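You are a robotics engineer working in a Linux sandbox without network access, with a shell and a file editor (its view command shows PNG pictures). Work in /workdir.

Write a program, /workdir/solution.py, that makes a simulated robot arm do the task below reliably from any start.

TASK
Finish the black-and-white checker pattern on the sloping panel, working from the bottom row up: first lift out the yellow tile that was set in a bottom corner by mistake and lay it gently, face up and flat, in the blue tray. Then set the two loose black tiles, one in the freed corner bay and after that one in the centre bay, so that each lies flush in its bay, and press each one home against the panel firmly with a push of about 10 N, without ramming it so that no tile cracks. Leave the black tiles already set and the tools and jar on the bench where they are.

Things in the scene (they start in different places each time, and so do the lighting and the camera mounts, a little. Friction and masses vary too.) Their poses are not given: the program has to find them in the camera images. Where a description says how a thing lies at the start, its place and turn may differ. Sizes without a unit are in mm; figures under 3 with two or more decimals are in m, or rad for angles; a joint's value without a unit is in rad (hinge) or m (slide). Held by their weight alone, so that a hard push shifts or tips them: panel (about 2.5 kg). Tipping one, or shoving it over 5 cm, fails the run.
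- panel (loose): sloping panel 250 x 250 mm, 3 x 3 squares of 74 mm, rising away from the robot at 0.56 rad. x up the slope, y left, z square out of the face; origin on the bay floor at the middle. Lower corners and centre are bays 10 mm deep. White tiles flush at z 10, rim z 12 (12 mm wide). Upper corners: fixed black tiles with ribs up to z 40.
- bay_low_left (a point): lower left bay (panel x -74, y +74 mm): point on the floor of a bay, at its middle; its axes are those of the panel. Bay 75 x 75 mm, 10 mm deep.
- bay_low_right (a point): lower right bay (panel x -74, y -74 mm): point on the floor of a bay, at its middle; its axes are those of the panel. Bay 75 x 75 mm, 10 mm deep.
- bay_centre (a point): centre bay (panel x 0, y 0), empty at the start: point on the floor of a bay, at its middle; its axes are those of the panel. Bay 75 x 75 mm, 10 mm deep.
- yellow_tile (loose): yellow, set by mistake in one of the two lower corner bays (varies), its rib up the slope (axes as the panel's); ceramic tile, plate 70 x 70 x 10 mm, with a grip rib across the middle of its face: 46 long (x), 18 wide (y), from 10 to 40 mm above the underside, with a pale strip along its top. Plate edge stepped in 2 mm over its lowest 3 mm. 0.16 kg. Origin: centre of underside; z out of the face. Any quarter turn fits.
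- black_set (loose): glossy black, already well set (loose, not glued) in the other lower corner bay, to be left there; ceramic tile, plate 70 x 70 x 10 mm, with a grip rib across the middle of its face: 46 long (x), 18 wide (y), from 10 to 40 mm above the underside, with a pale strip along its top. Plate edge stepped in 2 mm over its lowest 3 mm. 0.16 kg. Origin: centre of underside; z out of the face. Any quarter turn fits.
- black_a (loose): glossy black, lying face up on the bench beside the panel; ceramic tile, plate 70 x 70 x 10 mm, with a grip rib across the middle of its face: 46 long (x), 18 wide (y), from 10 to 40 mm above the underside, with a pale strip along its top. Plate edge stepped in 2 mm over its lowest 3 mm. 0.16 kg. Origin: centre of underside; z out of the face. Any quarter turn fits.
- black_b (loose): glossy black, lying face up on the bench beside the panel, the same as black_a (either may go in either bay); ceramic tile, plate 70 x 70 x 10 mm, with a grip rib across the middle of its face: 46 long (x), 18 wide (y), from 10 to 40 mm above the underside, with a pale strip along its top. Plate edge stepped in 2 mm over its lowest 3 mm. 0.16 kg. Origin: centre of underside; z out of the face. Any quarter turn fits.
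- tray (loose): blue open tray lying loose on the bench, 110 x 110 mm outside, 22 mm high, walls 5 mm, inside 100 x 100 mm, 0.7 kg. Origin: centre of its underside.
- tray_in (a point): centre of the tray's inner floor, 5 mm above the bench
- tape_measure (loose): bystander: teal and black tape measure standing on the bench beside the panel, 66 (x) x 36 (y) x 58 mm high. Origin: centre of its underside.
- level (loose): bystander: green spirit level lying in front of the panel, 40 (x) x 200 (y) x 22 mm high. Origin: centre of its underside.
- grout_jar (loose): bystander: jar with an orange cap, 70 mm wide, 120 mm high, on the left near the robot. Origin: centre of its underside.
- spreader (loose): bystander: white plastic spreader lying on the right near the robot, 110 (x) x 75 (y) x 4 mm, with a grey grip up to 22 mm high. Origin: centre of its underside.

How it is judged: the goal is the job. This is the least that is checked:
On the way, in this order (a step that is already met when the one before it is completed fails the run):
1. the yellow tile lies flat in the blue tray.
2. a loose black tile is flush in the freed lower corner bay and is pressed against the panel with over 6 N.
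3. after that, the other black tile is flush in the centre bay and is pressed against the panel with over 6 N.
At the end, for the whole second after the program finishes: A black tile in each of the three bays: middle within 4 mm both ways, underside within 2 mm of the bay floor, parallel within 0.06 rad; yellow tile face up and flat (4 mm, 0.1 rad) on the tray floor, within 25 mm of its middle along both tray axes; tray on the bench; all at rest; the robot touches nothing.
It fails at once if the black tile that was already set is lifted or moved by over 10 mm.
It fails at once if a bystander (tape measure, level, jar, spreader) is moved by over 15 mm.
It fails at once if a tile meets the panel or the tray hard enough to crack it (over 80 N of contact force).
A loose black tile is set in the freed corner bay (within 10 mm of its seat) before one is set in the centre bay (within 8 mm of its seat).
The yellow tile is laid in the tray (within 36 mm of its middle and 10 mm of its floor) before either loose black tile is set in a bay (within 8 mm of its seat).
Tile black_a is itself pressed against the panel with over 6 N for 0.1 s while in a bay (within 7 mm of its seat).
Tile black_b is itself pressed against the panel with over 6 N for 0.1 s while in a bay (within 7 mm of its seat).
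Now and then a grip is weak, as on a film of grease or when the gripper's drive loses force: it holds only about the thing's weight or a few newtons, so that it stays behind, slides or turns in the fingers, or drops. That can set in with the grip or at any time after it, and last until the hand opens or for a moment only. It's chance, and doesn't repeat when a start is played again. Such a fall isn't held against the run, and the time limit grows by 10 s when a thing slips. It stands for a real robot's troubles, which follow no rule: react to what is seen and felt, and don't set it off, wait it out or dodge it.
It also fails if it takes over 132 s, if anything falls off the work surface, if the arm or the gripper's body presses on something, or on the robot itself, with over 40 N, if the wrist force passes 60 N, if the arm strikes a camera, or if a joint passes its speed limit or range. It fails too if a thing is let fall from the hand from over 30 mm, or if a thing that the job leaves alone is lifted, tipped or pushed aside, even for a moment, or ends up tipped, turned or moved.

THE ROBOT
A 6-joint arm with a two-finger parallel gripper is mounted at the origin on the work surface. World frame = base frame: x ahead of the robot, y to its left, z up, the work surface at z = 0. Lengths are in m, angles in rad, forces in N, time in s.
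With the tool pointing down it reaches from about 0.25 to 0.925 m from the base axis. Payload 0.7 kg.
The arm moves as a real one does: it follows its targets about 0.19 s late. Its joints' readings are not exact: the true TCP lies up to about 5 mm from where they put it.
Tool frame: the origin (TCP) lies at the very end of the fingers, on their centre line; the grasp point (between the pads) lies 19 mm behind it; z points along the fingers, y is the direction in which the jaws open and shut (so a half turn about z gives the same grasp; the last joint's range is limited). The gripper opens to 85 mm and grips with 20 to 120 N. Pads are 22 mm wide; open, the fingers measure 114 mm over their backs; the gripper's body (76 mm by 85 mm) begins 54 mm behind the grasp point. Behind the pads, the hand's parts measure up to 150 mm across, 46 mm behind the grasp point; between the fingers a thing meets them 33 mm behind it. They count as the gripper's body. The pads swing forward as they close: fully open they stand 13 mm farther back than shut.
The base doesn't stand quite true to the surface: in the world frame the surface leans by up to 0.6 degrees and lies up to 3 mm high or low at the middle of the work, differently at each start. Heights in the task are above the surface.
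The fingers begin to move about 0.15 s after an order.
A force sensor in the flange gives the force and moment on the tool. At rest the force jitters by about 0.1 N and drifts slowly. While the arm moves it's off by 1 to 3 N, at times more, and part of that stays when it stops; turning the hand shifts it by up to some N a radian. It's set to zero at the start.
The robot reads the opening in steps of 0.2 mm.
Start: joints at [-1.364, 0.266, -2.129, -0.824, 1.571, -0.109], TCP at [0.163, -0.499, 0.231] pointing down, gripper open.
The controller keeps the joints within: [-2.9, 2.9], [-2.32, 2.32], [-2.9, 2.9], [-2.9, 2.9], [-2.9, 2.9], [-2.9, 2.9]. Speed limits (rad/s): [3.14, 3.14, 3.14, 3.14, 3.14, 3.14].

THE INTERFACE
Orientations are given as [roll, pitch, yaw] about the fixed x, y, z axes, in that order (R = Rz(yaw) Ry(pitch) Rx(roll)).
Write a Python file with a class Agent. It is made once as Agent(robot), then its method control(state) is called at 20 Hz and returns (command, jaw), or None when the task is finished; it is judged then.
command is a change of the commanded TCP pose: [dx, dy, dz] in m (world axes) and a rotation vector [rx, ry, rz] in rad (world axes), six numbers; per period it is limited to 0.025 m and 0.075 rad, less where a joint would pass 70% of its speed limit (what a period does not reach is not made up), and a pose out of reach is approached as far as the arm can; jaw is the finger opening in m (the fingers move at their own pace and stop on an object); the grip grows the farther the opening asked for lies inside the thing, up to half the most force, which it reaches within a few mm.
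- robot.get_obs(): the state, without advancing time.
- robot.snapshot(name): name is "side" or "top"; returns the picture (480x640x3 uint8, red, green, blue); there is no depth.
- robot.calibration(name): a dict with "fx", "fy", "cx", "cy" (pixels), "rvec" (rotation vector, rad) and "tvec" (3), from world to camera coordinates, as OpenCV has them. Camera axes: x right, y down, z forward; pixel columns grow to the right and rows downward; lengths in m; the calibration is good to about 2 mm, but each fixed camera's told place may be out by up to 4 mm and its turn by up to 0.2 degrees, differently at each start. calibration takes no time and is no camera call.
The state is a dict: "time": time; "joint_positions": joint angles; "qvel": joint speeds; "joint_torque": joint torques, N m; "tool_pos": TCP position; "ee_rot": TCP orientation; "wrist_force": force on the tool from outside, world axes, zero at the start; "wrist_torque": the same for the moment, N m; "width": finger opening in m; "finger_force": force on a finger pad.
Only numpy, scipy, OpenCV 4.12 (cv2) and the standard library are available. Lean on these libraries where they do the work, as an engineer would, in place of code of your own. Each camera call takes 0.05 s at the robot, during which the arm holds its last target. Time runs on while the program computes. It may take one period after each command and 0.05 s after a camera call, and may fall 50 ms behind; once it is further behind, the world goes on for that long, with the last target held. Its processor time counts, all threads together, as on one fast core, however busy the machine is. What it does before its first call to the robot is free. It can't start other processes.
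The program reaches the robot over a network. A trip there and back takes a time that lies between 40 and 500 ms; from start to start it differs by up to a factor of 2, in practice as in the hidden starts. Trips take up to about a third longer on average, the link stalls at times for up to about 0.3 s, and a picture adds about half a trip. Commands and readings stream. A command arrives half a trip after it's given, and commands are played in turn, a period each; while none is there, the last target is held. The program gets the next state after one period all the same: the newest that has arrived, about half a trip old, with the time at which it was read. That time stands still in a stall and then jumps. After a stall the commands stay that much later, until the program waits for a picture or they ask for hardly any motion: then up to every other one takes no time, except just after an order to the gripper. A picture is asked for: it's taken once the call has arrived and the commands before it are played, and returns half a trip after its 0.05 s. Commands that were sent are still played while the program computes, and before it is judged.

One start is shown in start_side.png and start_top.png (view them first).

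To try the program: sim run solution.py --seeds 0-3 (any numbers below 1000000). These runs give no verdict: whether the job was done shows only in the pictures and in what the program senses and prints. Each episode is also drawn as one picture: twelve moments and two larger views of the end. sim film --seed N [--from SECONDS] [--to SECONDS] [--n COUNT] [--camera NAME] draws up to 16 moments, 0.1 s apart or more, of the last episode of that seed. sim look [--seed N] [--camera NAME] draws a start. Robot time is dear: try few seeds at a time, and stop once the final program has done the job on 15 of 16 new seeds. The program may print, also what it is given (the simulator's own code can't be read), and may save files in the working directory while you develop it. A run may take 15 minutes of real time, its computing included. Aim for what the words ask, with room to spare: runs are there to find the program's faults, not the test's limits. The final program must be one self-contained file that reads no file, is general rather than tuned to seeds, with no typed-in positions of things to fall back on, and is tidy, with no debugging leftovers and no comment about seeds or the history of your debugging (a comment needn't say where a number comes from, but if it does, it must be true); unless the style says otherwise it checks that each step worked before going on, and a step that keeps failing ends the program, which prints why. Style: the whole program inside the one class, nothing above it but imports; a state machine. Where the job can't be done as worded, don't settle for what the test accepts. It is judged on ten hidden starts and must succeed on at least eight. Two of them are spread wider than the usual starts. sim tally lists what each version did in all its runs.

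View /workdir/start_side.png

View /workdir/start_top.png

```bash
cd /workdir; ls -la; sim --help; sim run --help; sim look --help; sim film --help; nproc; python3 -V
```

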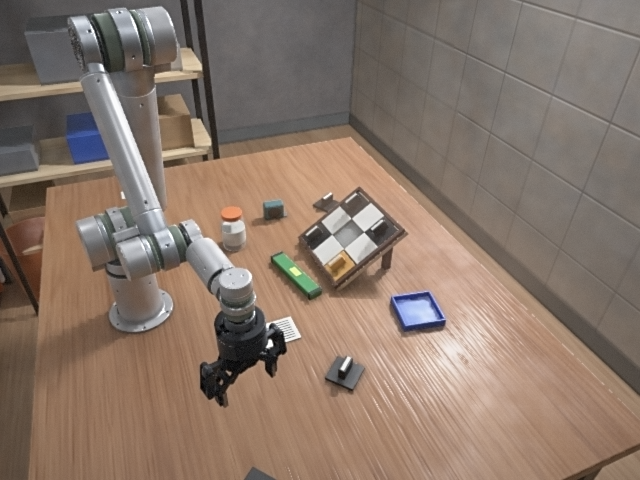

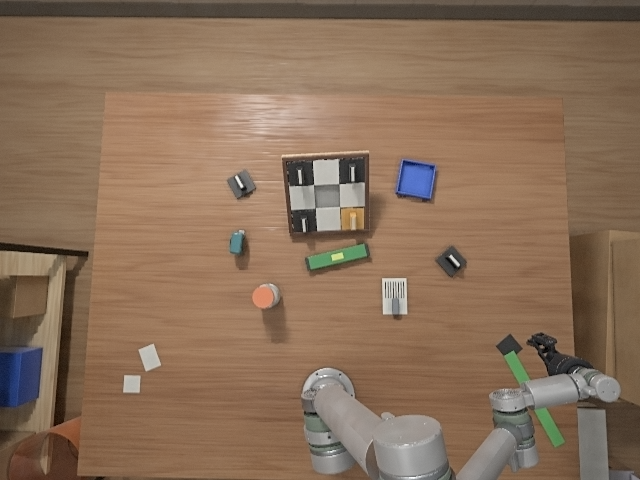

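```text
total 796
drwxr-xr-x  3 agent agent   4096 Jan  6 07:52 .
drwxr-xr-x 23 root  root    4096 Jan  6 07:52 ..
drwxr-xr-x  2 agent agent   4096 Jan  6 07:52 pics
-rw-r--r--  1 agent agent 428366 Jan  1  1970 start_side.png
-rw-r--r--  1 agent agent 369585 Jan  1  1970 start_top.png
usage: sim [-h] {run,look,film,tally} ...

positional arguments:
  {run,look,film,tally}

options:
  -h, --help            show this help message and exit
usage: sim run [-h] [--seeds SEEDS] [--film] program

positional arguments:
  program

options:
  -h, --help     show this help message and exit
  --seeds SEEDS
  --film
usage: sim look [-h] [--seed SEED] [--camera CAMERA]

options:
  -h, --help       show this help message and exit
  --seed SEED
  --camera CAMERA
usage: sim film [-h] [--seed SEED] [--from START] [--to STOP] [--n N]
                [--camera CAMERA]

options:
  -h, --help       show this help message and exit
  --seed SEED
  --from START
  --to STOP
  --n N
  --camera CAMERA
4
Python 3.13.15
```

```bash
cd /workdir; mkdir -p data; cat > cap.py <<'E'
import numpy as np, cv2, json, time, os, glob
class Agent:
    def __init__(s, robot):
        s.r=robot
        n=len(glob.glob('/workdir/data/*_cal.json'))
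        o=robot.get_obs(); print(o)
        cal={}
        for c in ('top','side'):
            cal[c]={k:np.asarray(v).tolist() for k,v in robot.calibration(c).items()}
            for i in range(2):
                im=robot.snapshot(c); print(robot.get_obs()['time'])
                cv2.imwrite(f'/workdir/data/{n}_{c}{i}.png',im[...,::-1])
        print(n,cal)
        json.dump(cal,open(f'/workdir/data/{n}_cal.json','w'))
    def control(s,st): return None
E
time sim run cap.py --seeds 0; time sim look --seed 1; ls pics data; sim tally; python3 -c "import cv2,scipy,numpy;print(cv2.__version__,scipy.__version__)"; pip list 2>/dev/null
```

```text
seed 0: ran (3.78 s)
  peaks (forces smoothed over 0.04 s; joint_speed as a share of its limit): {'wrist_N': 0.02, 'joint_speed': 0.0}
  printed:
    {'time': 0.0, 'joint_positions': array([-1.36410171,  0.266207  , -2.12906051, -0.82313291,  1.5708016 ,
           -0.10910738]), 'qvel': array([ 5.06126817e-04, -3.72349436e-04, -1.34963209e-03, -8.65903181e-04,
           -7.71710386e-04, -7.50671777e-05]), 'joint_torque': array([-2.06738752e-02, -1.66858460e+01,  1.14068016e+01, -2.54625702e+00,
           -7.53996913e-03,  8.32855276e-03]), 'tool_pos': array([ 0.16298181, -0.49872602,  0.23079245]), 'ee_rot': array([-3.14144168e+00,  1.32974417e-03, -1.25499424e+00]), 'wrist_force': array([0., 0., 0.]), 'wrist_torque': array([-3.63879715e-05, -5.11990384e-04,  3.09708308e-04]), 'finger_force': 0.0, 'width': 0.08549799999999999}
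    0.4167
    1.0417
    1.6333
    2.3
    0 {'top': {'fx': 385.0081997352753, 'fy': 385.0081997352753, 'cx': 324.50264171443973, 'cy': 237.81969373733168, 'rvec': [2.1711535557661605, -2.1449574291729867, 0.11961740016119808], 'tvec': [-0.0035436818484940623, 0.4848255516940953, 1.176046560238713]}, 'side': {'fx': 491.72683993835926, 'fy': 491.72683993835926, 'cx': 314.3861230660263, 'cy': 237.37880184682422, 'rvec': [2.196680313540729, -0.43434068055580327, 0.19485399412309104], 'tvec': [-0.44561303783632217, 0.17554945238850536, 1.3022528507767148]}}
1 run
picture: /workdir/pics/look_1.png
data:
0_cal.json
0_side0.png
0_side1.png
0_top0.png
0_top1.png

pics:
look_1.png
version 1, cap.py: 1 runs, on seeds 0; peak wrist force 0 N, highest fall 0 mm, largest shift of a thing to be left alone 0 mm
The program as it stands hasn't run.
4.12.0 1.16.1

real	0m3.900s
user	0m0.019s
sys	0m0.007s

real	0m1.441s
user	0m0.024s
sys	0m0.008s
```

```bash
cd /workdir; sim run cap.py --seeds 1-11 | grep -v -E "^ +(-|[0-9]\.[0-9]+e)|joint_pos" | cut -c1-420; ls data pics
```

View /workdir/pics/look_1.png

```text
seed 1: ran (3.48 s)
  peaks (forces smoothed over 0.04 s; joint_speed as a share of its limit): {'wrist_N': 0.02, 'joint_speed': 0.0}
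  printed:
            0.00100101]), 'joint_torque': array([  0.15967862, -16.79902236,  11.37629702,  -2.53913546,
             0.02322024,   0.0194243 ]), 'tool_pos': array([ 0.16297986, -0.49872557,  0.23078837]), 'ee_rot': array([-3.14144351e+00,  1.33592807e-03, -1.25500573e+00]), 'wrist_force': array([0., 0., 0.]), 'wrist_torque': array([0.00593426, 0.00395594, 0.00223609]), 'finger_force': 0.0, 'width': 0.08549799999999999}
    0.3667
    0.8833
    1.4667
    1.9833
    1 {'top': {'fx': 385.0081997352753, 'fy': 385.0081997352753, 'cx': 324.50264171443973, 'cy': 237.81969373733168, 'rvec': [2.1932371712390957, -2.158516902092158, 0.15161803281769784], 'tvec': [-0.017121327356547367, 0.4890025420313935, 1.1588575248246502]}, 'side': {'fx': 491.72683993835926, 'fy': 491.72683993835926, 'cx': 314.3861230660263, 'cy': 237.37880184682422, 'rvec': [2.2030486993712963, -0.39699438828371
seed 2: ran (3.73 s)
  peaks (forces smoothed over 0.04 s; joint_speed as a share of its limit): {'wrist_N': 0.02, 'joint_speed': 0.0}
  printed:
    0.4083
    1.0167
    1.6333
    2.2417
    1 {'top': {'fx': 385.0081997352753, 'fy': 385.0081997352753, 'cx': 324.50264171443973, 'cy': 237.81969373733168, 'rvec': [2.1449685280627135, -2.1437450929403368, 0.0838079486353632], 'tvec': [0.02830579744330742, 0.4759751587866238, 1.156142082546629]}, 'side': {'fx': 491.72683993835926, 'fy': 491.72683993835926, 'cx': 314.3861230660263, 'cy': 237.37880184682422, 'rvec': [2.1895551986356923, -0.3822925348930347,
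seed 3: ran (3.18 s)
  peaks (forces smoothed over 0.04 s; joint_speed as a share of its limit): {'wrist_N': 0.02, 'joint_speed': 0.0}
  printed:
    0.3333
    0.7667
    1.2583
    1.7333
    1 {'top': {'fx': 385.0081997352753, 'fy': 385.0081997352753, 'cx': 324.50264171443973, 'cy': 237.81969373733168, 'rvec': [2.188432524155277, -2.1568699146880723, 0.08364907772147745], 'tvec': [-0.008756518961733576, 0.46377333984378877, 1.1987607064267267]}, 'side': {'fx': 491.72683993835926, 'fy': 491.72683993835926, 'cx': 314.3861230660263, 'cy': 237.37880184682422, 'rvec': [2.206864405539061, -0.36563710365296
seed 4: ran (2.88 s)
  peaks (forces smoothed over 0.04 s; joint_speed as a share of its limit): {'wrist_N': 0.02, 'joint_speed': 0.0}
  printed:
    0.2917
    0.675
    1.0333
    1.4667
    1 {'top': {'fx': 385.0081997352753, 'fy': 385.0081997352753, 'cx': 324.50264171443973, 'cy': 237.81969373733168, 'rvec': [2.1364224360624, -2.192639451556272, 0.11994140244136786], 'tvec': [0.004895684953051131, 0.5030882860969002, 1.185549338905595]}, 'side': {'fx': 491.72683993835926, 'fy': 491.72683993835926, 'cx': 314.3861230660263, 'cy': 237.37880184682422, 'rvec': [2.201817355702887, -0.4646168492877066, 0.
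seed 5: ran (3.46 s)
  peaks (forces smoothed over 0.04 s; joint_speed as a share of its limit): {'wrist_N': 0.02, 'joint_speed': 0.0}
  printed:
    0.4917
    0.9917
    1.5167
    1.9833
    2 {'top': {'fx': 385.0081997352753, 'fy': 385.0081997352753, 'cx': 324.50264171443973, 'cy': 237.81969373733168, 'rvec': [2.159145076859939, -2.1714894968194636, 0.11312577234589075], 'tvec': [-0.004972382230525404, 0.4787419378686764, 1.1919966293278934]}, 'side': {'fx': 491.72683993835926, 'fy': 491.72683993835926, 'cx': 314.3861230660263, 'cy': 237.37880184682422, 'rvec': [2.1912899230106775, -0.40219762317678
seed 6: ran (3.57 s)
  peaks (forces smoothed over 0.04 s; joint_speed as a share of its limit): {'wrist_N': 0.02, 'joint_speed': 0.0}
  printed:
            0.0004454 ]), 'joint_torque': array([ 1.09103236e-01, -2.16474740e+01,  1.13823786e+01, -2.51624411e+00,
    0.4
    0.95
    1.5583
    2.0667
    2 {'top': {'fx': 385.0081997352753, 'fy': 385.0081997352753, 'cx': 324.50264171443973, 'cy': 237.81969373733168, 'rvec': [2.1795518579117634, -2.139881781696392, 0.14804985287717848], 'tvec': [-0.01621032510234356, 0.5003472657527369, 1.1514628341981983]}, 'side': {'fx': 491.72683993835926, 'fy': 491.72683993835926, 'cx': 314.3861230660263, 'cy': 237.37880184682422, 'rvec': [2.1988739842575056, -0.416974077404675
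seed 7: ran (2.95 s)
  peaks (forces smoothed over 0.04 s; joint_speed as a share of its limit): {'wrist_N': 0.01, 'joint_speed': 0.0}
  printed:
    0.2667
    0.6667
    1.0833
    1.525
    2 {'top': {'fx': 385.0081997352753, 'fy': 385.0081997352753, 'cx': 324.50264171443973, 'cy': 237.81969373733168, 'rvec': [2.168928764488112, -2.1102488092096996, 0.12215293397064715], 'tvec': [0.007102080162072595, 0.4881558745919501, 1.158211631992525]}, 'side': {'fx': 491.72683993835926, 'fy': 491.72683993835926, 'cx': 314.3861230660263, 'cy': 237.37880184682422, 'rvec': [2.1865139328779595, -0.4339242723777307
seed 8: ran (3.24 s)
  peaks (forces smoothed over 0.04 s; joint_speed as a share of its limit): {'wrist_N': 0.02, 'joint_speed': 0.0}
  printed:
            0.00014715]), 'joint_torque': array([ 7.45863541e-02, -1.68768631e+01,  1.13222825e+01, -2.49466114e+00,
    0.3667
    0.8333
    1.3333
    1.8
    2 {'top': {'fx': 385.0081997352753, 'fy': 385.0081997352753, 'cx': 324.50264171443973, 'cy': 237.81969373733168, 'rvec': [2.1937080365977835, -2.144476294572476, 0.1319552179264788], 'tvec': [-0.005538057621662429, 0.48425502892138433, 1.192082923701422]}, 'side': {'fx': 491.72683993835926, 'fy': 491.72683993835926, 'cx': 314.3861230660263, 'cy': 237.37880184682422, 'rvec': [2.2120787287592876, -0.390275301900537
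seed 9: ran (2.99 s)
  peaks (forces smoothed over 0.04 s; joint_speed as a share of its limit): {'wrist_N': 0.03, 'joint_speed': 0.0}
  printed:
    0.2833
    0.7167
    1.1417
    1.5583
    3 {'top': {'fx': 385.0081997352753, 'fy': 385.0081997352753, 'cx': 324.50264171443973, 'cy': 237.81969373733168, 'rvec': [2.176027837549789, -2.139047220312947, 0.10626539125317801], 'tvec': [0.007252086017330092, 0.5004189372968004, 1.1729166475814108]}, 'side': {'fx': 491.72683993835926, 'fy': 491.72683993835926, 'cx': 314.3861230660263, 'cy': 237.37880184682422, 'rvec': [2.2036697710806883, -0.4268945064805287
seed 10: ran (3.88 s)
  peaks (forces smoothed over 0.04 s; joint_speed as a share of its limit): {'wrist_N': 0.03, 'joint_speed': 0.0}
  printed:
    0.4667
    1.1
    1.7583
    2.3583
    3 {'top': {'fx': 385.0081997352753, 'fy': 385.0081997352753, 'cx': 324.50264171443973, 'cy': 237.81969373733168, 'rvec': [2.112485883450936, -2.179527091666031, 0.08524644783052694], 'tvec': [0.04493874921912934, 0.48622605030091176, 1.179936449963094]}, 'side': {'fx': 491.72683993835926, 'fy': 491.72683993835926, 'cx': 314.3861230660263, 'cy': 237.37880184682422, 'rvec': [2.21695834938445, -0.4103359734497415, 0
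seed 11: ran (2.75 s)
  peaks (forces smoothed over 0.04 s; joint_speed as a share of its limit): {'wrist_N': 0.01, 'joint_speed': 0.0}
  printed:
    0.2583
    0.6083
    0.9917
    1.325
    3 {'top': {'fx': 385.0081997352753, 'fy': 385.0081997352753, 'cx': 324.50264171443973, 'cy': 237.81969373733168, 'rvec': [2.165743593565731, -2.173063923210569, 0.0836892616510791], 'tvec': [0.022772235797609758, 0.4617368114887626, 1.1989087202721587]}, 'side': {'fx': 491.72683993835926, 'fy': 491.72683993835926, 'cx': 314.3861230660263, 'cy': 237.37880184682422, 'rvec': [2.1946375746290876, -0.4305593806422543,
11 run
data:
0_cal.json
0_side0.png
0_side1.png
0_top0.png
0_top1.png
1_cal.json
1_side0.png
1_side1.png
1_top0.png
1_top1.png
2_cal.json
2_side0.png
2_side1.png
2_top0.png
2_top1.png
3_cal.json
3_side0.png
3_side1.png
3_top0.png
3_top1.png

pics:
look_1.png
```

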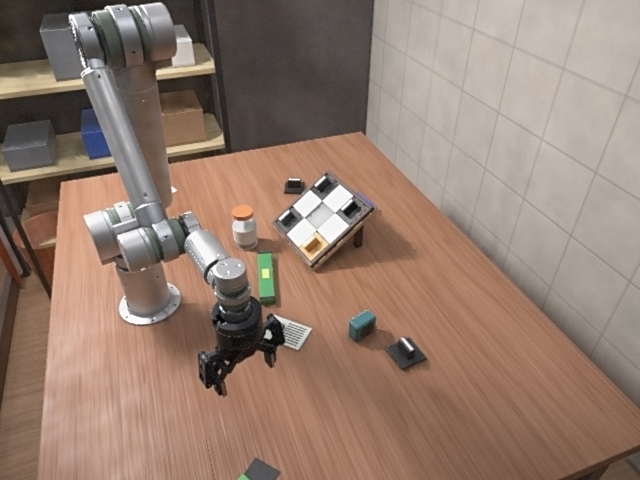

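```bash
cd /workdir; rm data/*; cat > cap.py <<'E'
import numpy as np, cv2, json
class Agent:
    def __init__(s, robot):
        cal={c:{k:np.asarray(v).tolist() for k,v in robot.calibration(c).items()} for c in ('top','side')}
        n='%06d'%(abs(cal['top']['tvec'][1])*1e6)
        for c in ('top','side'):
            cv2.imwrite(f'/workdir/data/{n}_{c}.png',robot.snapshot(c)[...,::-1])
        print('KEY',n)
        json.dump(cal,open(f'/workdir/data/{n}_cal.json','w'))
    def control(s,st): return None
E
sim run cap.py --seeds 0-15 | grep -E "^seed|KEY" | paste - - | awk '{gsub(":","",$2); print $2,$NF}' > keys.txt; while read s k; do for x in cal.json top.png side.png; do mv data/${k}_$x data/s${s}_$x; done; done < keys.txt
python3 -c "
import cv2,numpy as np
ims=[cv2.imread(f'data/s{i}_top.png')[70:370,130:530] for i in range(16)]
cv2.imwrite('pics/m.png',np.vstack([np.hstack(ims[i*4:i*4+4]) for i in range(4)]))
ims=[cv2.imread(f'data/s{i}_side.png')[130:430,150:550] for i in range(16)]
cv2.imwrite('pics/m2.png',np.vstack([np.hstack(ims[i*4:i*4+4]) for i in range(4)]))
"
```

View /workdir/pics/m.png

View /workdir/pics/m2.png

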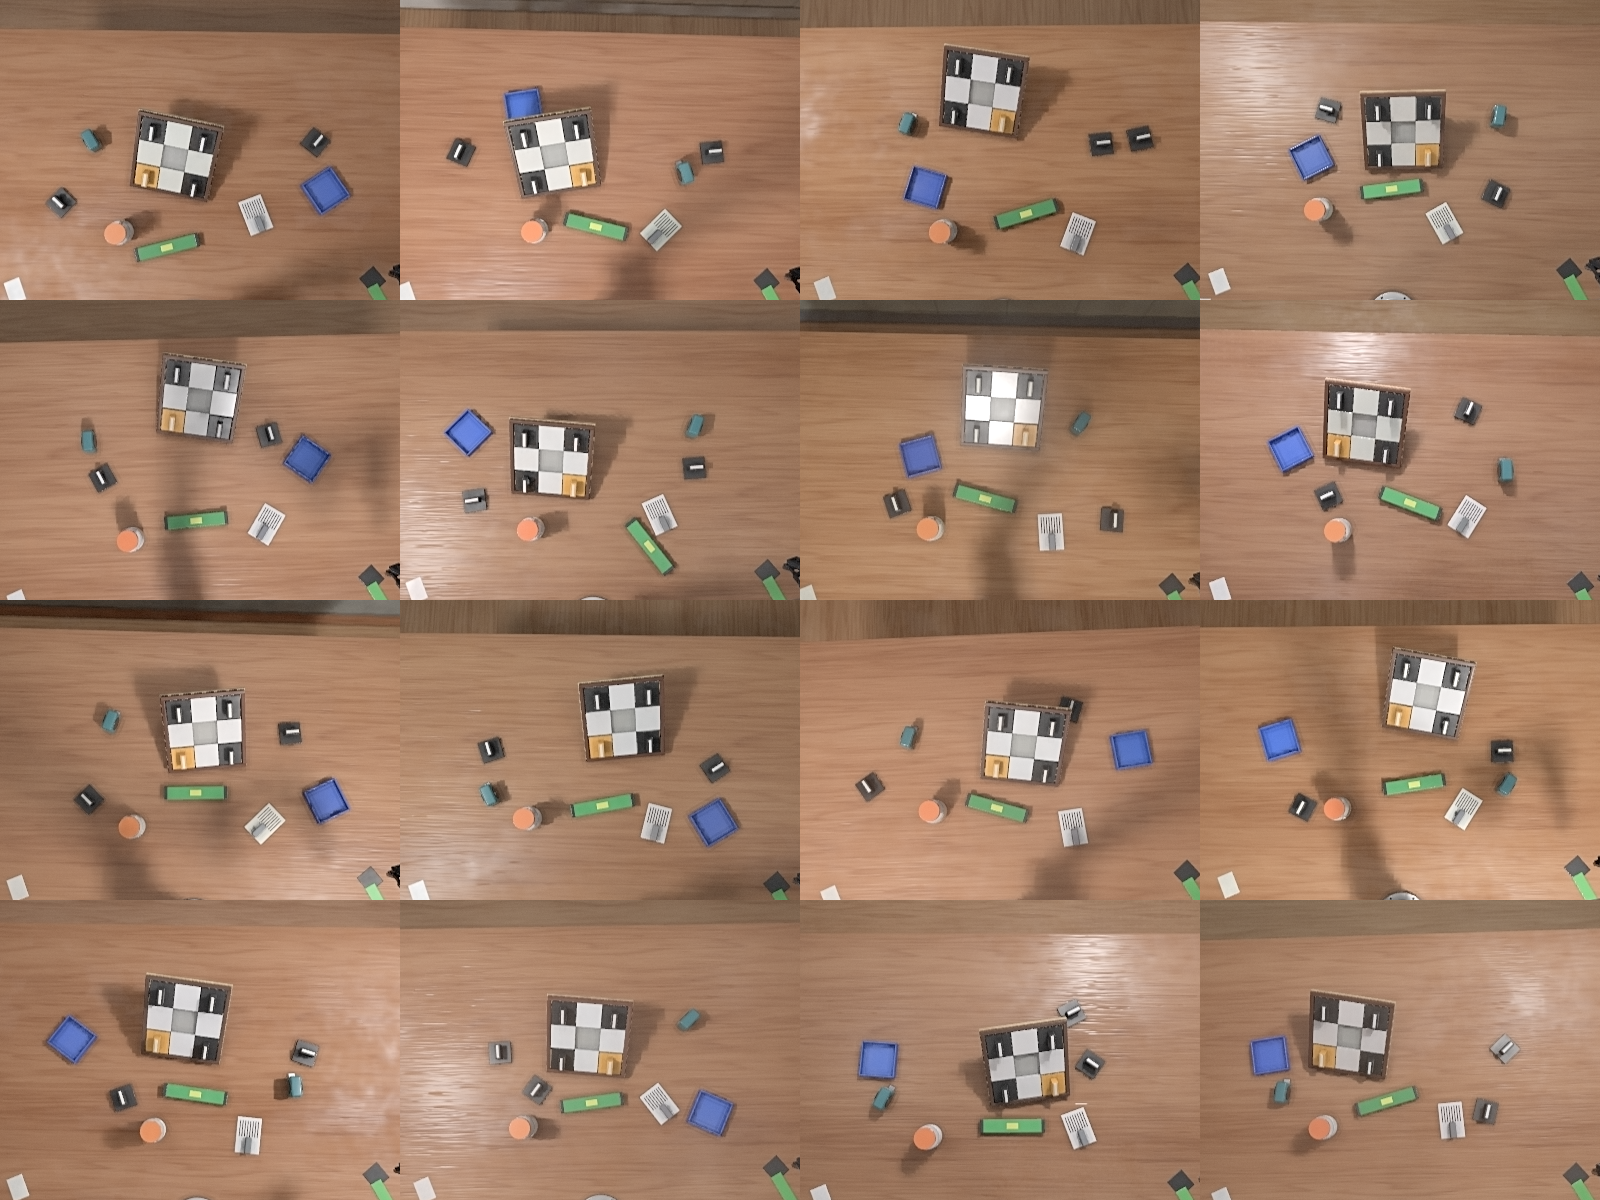

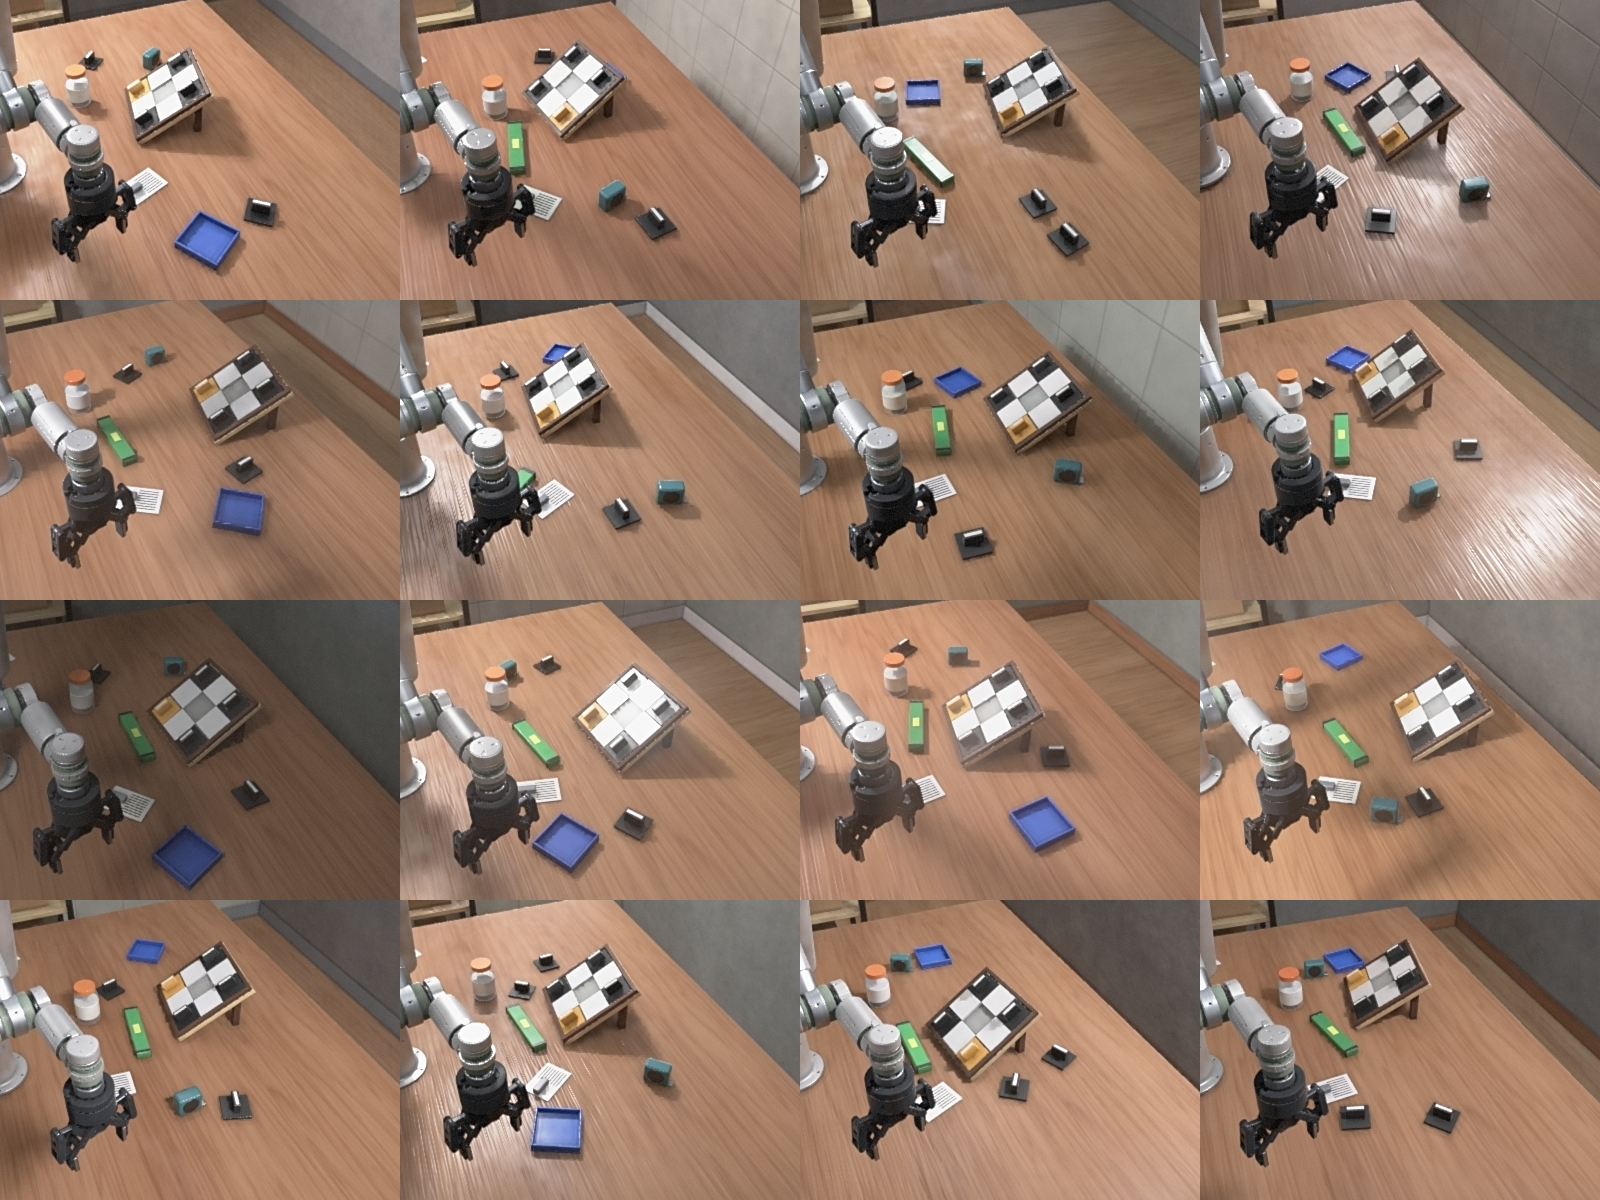

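```bash
cd /workdir; python3 -c "
import cv2,numpy as np
def z(s,c,x,y,w=130,k=5): return cv2.resize(cv2.imread(f'data/s{s}_{c}.png')[y:y+w,x:x+w],None,fx=k,fy=k,interpolation=cv2.INTER_CUBIC)
cv2.imwrite('pics/m.png',np.vstack([np.hstack([z(0,'top',245,160),z(0,'side',255,160)]),np.hstack([z(14,'top',305,150),z(14,'side',265,185)])]))
cv2.imwrite('pics/m2.png',np.vstack([np.hstack([z(10,'top',300,150),z(10,'side',295,180)]),np.hstack([z(6,'top',270,110),z(1,'top',220,150)])]))
"
```

View /workdir/pics/m.png

View /workdir/pics/m2.png

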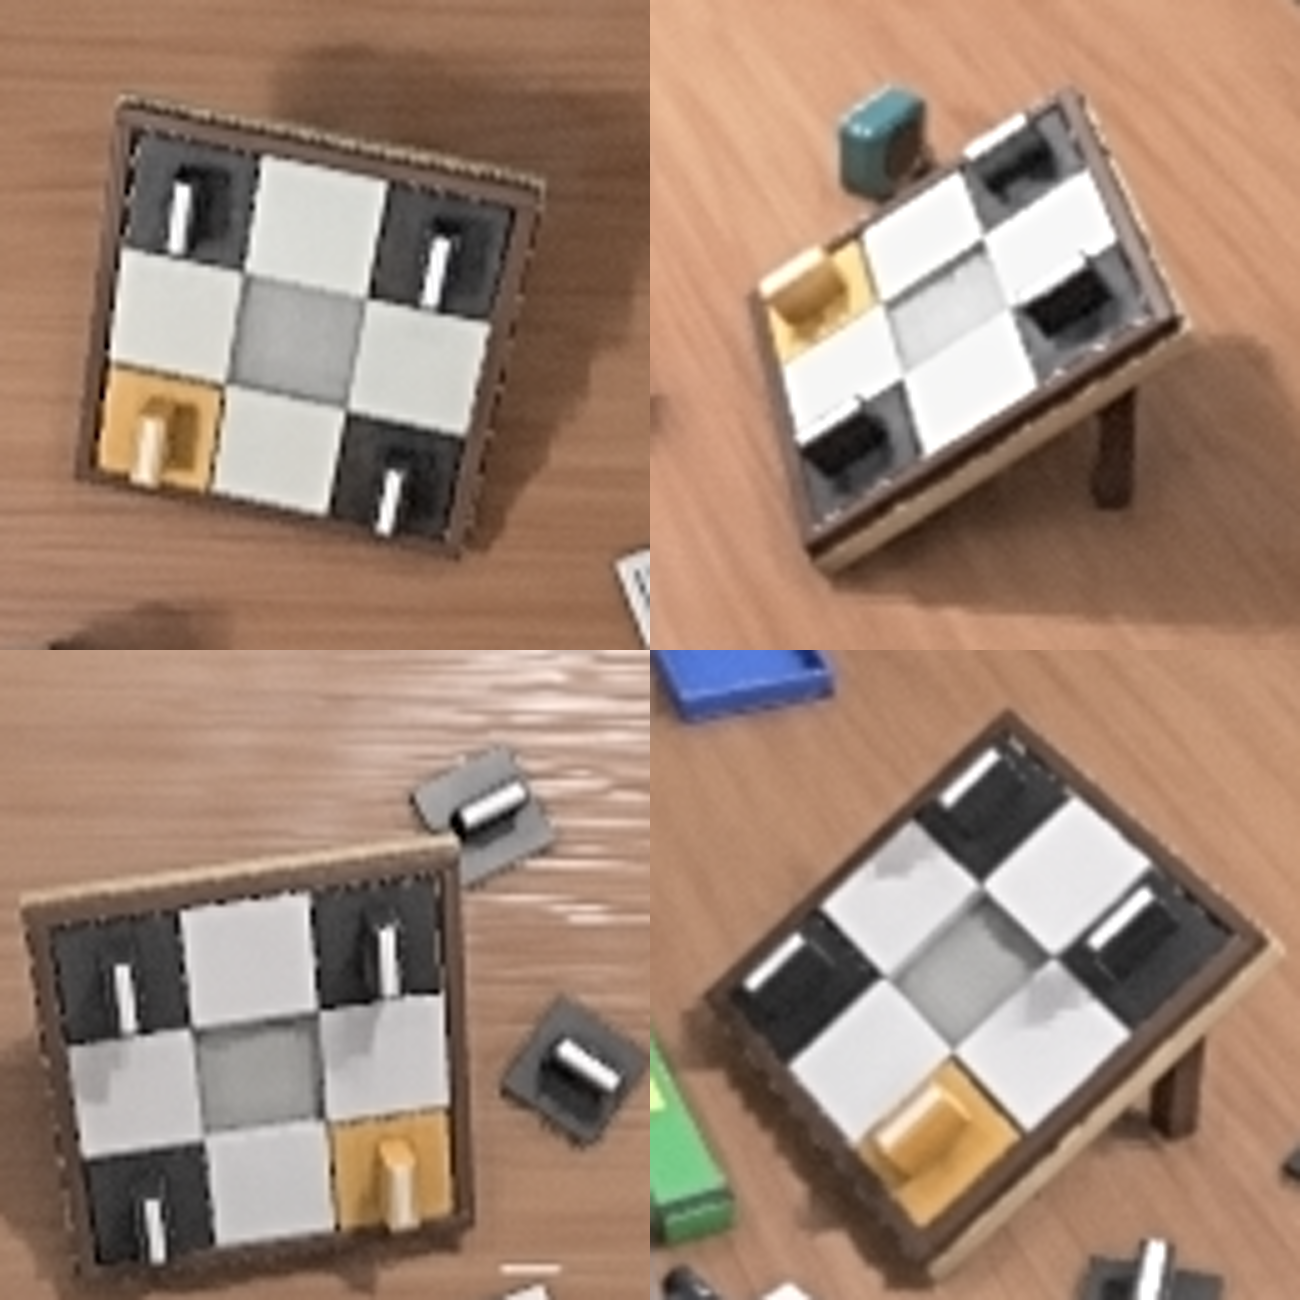

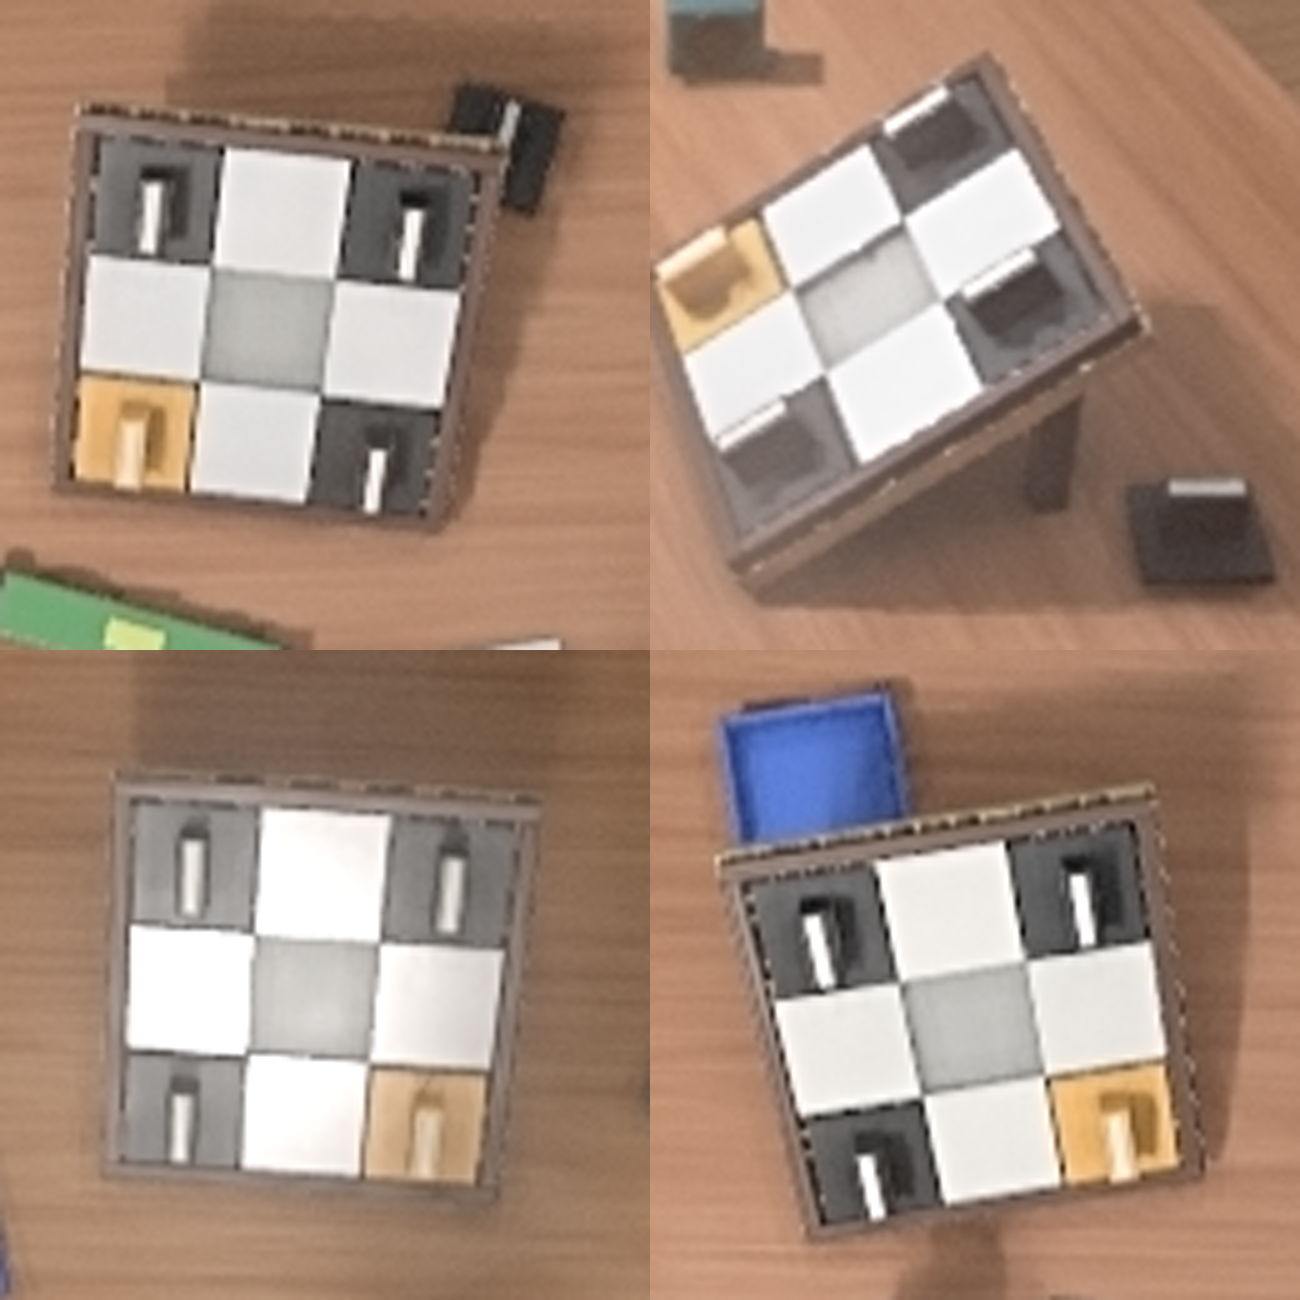

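```bash
cd /workdir; cat > exp1.py <<'E'
import numpy as np, cv2, pickle
from scipy.spatial.transform import Rotation as Ro
class Agent:
    def __init__(s, robot):
        s.r=robot; o=robot.get_obs(); s.p=o['tool_pos'].copy(); s.R=Ro.from_euler('xyz',o['ee_rot']); s.jaw=.085
        s.log=[]; s.tag=''; s.g=s.run()
    def step(s,p,R):
        c=np.r_[p-s.p,(R*s.R.inv()).as_rotvec()]; s.p=p.copy(); s.R=R
        yield c
    def move(s,p,R,T):
        p0,R0=s.p.copy(),s.R; rv=(R*R0.inv()).as_rotvec(); n=int(T*20)
        for i in range(1,n+1):
            u=i/n; u=u*u*(3-2*u)
            yield from s.step(p0+(np.array(p)-p0)*u,Ro.from_rotvec(rv*u)*R0)
    def wait(s,T):
        for i in range(int(T*20)): yield np.zeros(6)
    def snap(s,n):
        cv2.imwrite(f'/workdir/data/e1_{n}.png',np.hstack([s.r.snapshot(c)[...,::-1] for c in('side','top')]))
    def probe(s,d,v,thr,mx):
        f0=s.st['wrist_force'].copy(); d=np.array(d,float)
        for i in range(int(mx/v*20)):
            if -(s.st['wrist_force']-f0)@d>thr: break
            yield from s.step(s.p+d*v/20,s.R)
    def run(s):
        D=lambda y,t=0: Ro.from_euler('z',y)*Ro.from_euler('y',-t)*Ro.from_euler('x',np.pi)
        s.tag='m1'; yield from s.move([.35,-.5,.2],D(-1.57),1.); yield from s.wait(1)
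        s.snap('a'); s.tag='jaw'; s.jaw=.04; yield from s.wait(1.2); s.snap('b'); s.jaw=.018; yield from s.wait(1); s.snap('c')
        s.tag='m2'; yield from s.move([.35,-.5,.02],D(-1.57),1); yield from s.wait(1)
        s.tag='p1'; yield from s.probe([0,0,-1],.006,4,.04); yield from s.wait(1.5)
        s.tag='up'; yield from s.move(s.p+[0,0,.008],s.R,2); yield from s.wait(.7)
        s.tag='lat'
        for d in ([1,0,0],[-1,0,0],[0,1,0],[0,-1,0]):
            yield from s.probe(d,.008,40,.012); yield from s.wait(.5)
        s.tag='m3'; yield from s.move(s.p+[0,0,.28],s.R,1.)
        yield from s.move([.55,0,.3],D(0,.56),2.2); yield from s.wait(1); s.snap('d')
        s.tag='m4'; yield from s.move([.4,.4,.25],D(1.5,.2),2); yield from s.wait(1); s.snap('e')
        s.tag='m5'; yield from s.move([.28,0,.28],D(0),2); yield from s.wait(1); s.snap('f')
        pickle.dump(s.log,open('/workdir/data/e1.pk','wb'))
    def control(s,st):
        s.st=st; c=next(s.g,None)
        s.log.append((s.tag,st,s.p.copy(),s.R.as_rotvec(),s.jaw))
        return None if c is None else (c,s.jaw)
E
sim run exp1.py --seeds 0; python3 -c "import matplotlib" ; python3 - <<'E'
import pickle,numpy as np,cv2
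np.set_printoptions(precision=2,suppress=True,linewidth=200)
L=pickle.load(open('/workdir/data/e1.pk','rb'))
for i,(t,s,p,r,j) in enumerate(L):
    if i%3==0 or t in('p1',): print(i,t,'%.2f'%s['time'],p*1e3,(s['tool_pos']-p)*1e3,s['wrist_force'],s['wrist_torque']*10,'%.1f'%(s['width']*1e3))
ims=[cv2.imread(f'/workdir/data/e1_{n}.png') for n in 'def']
cv2.imwrite('/workdir/pics/m.png',np.vstack(ims))
E
```

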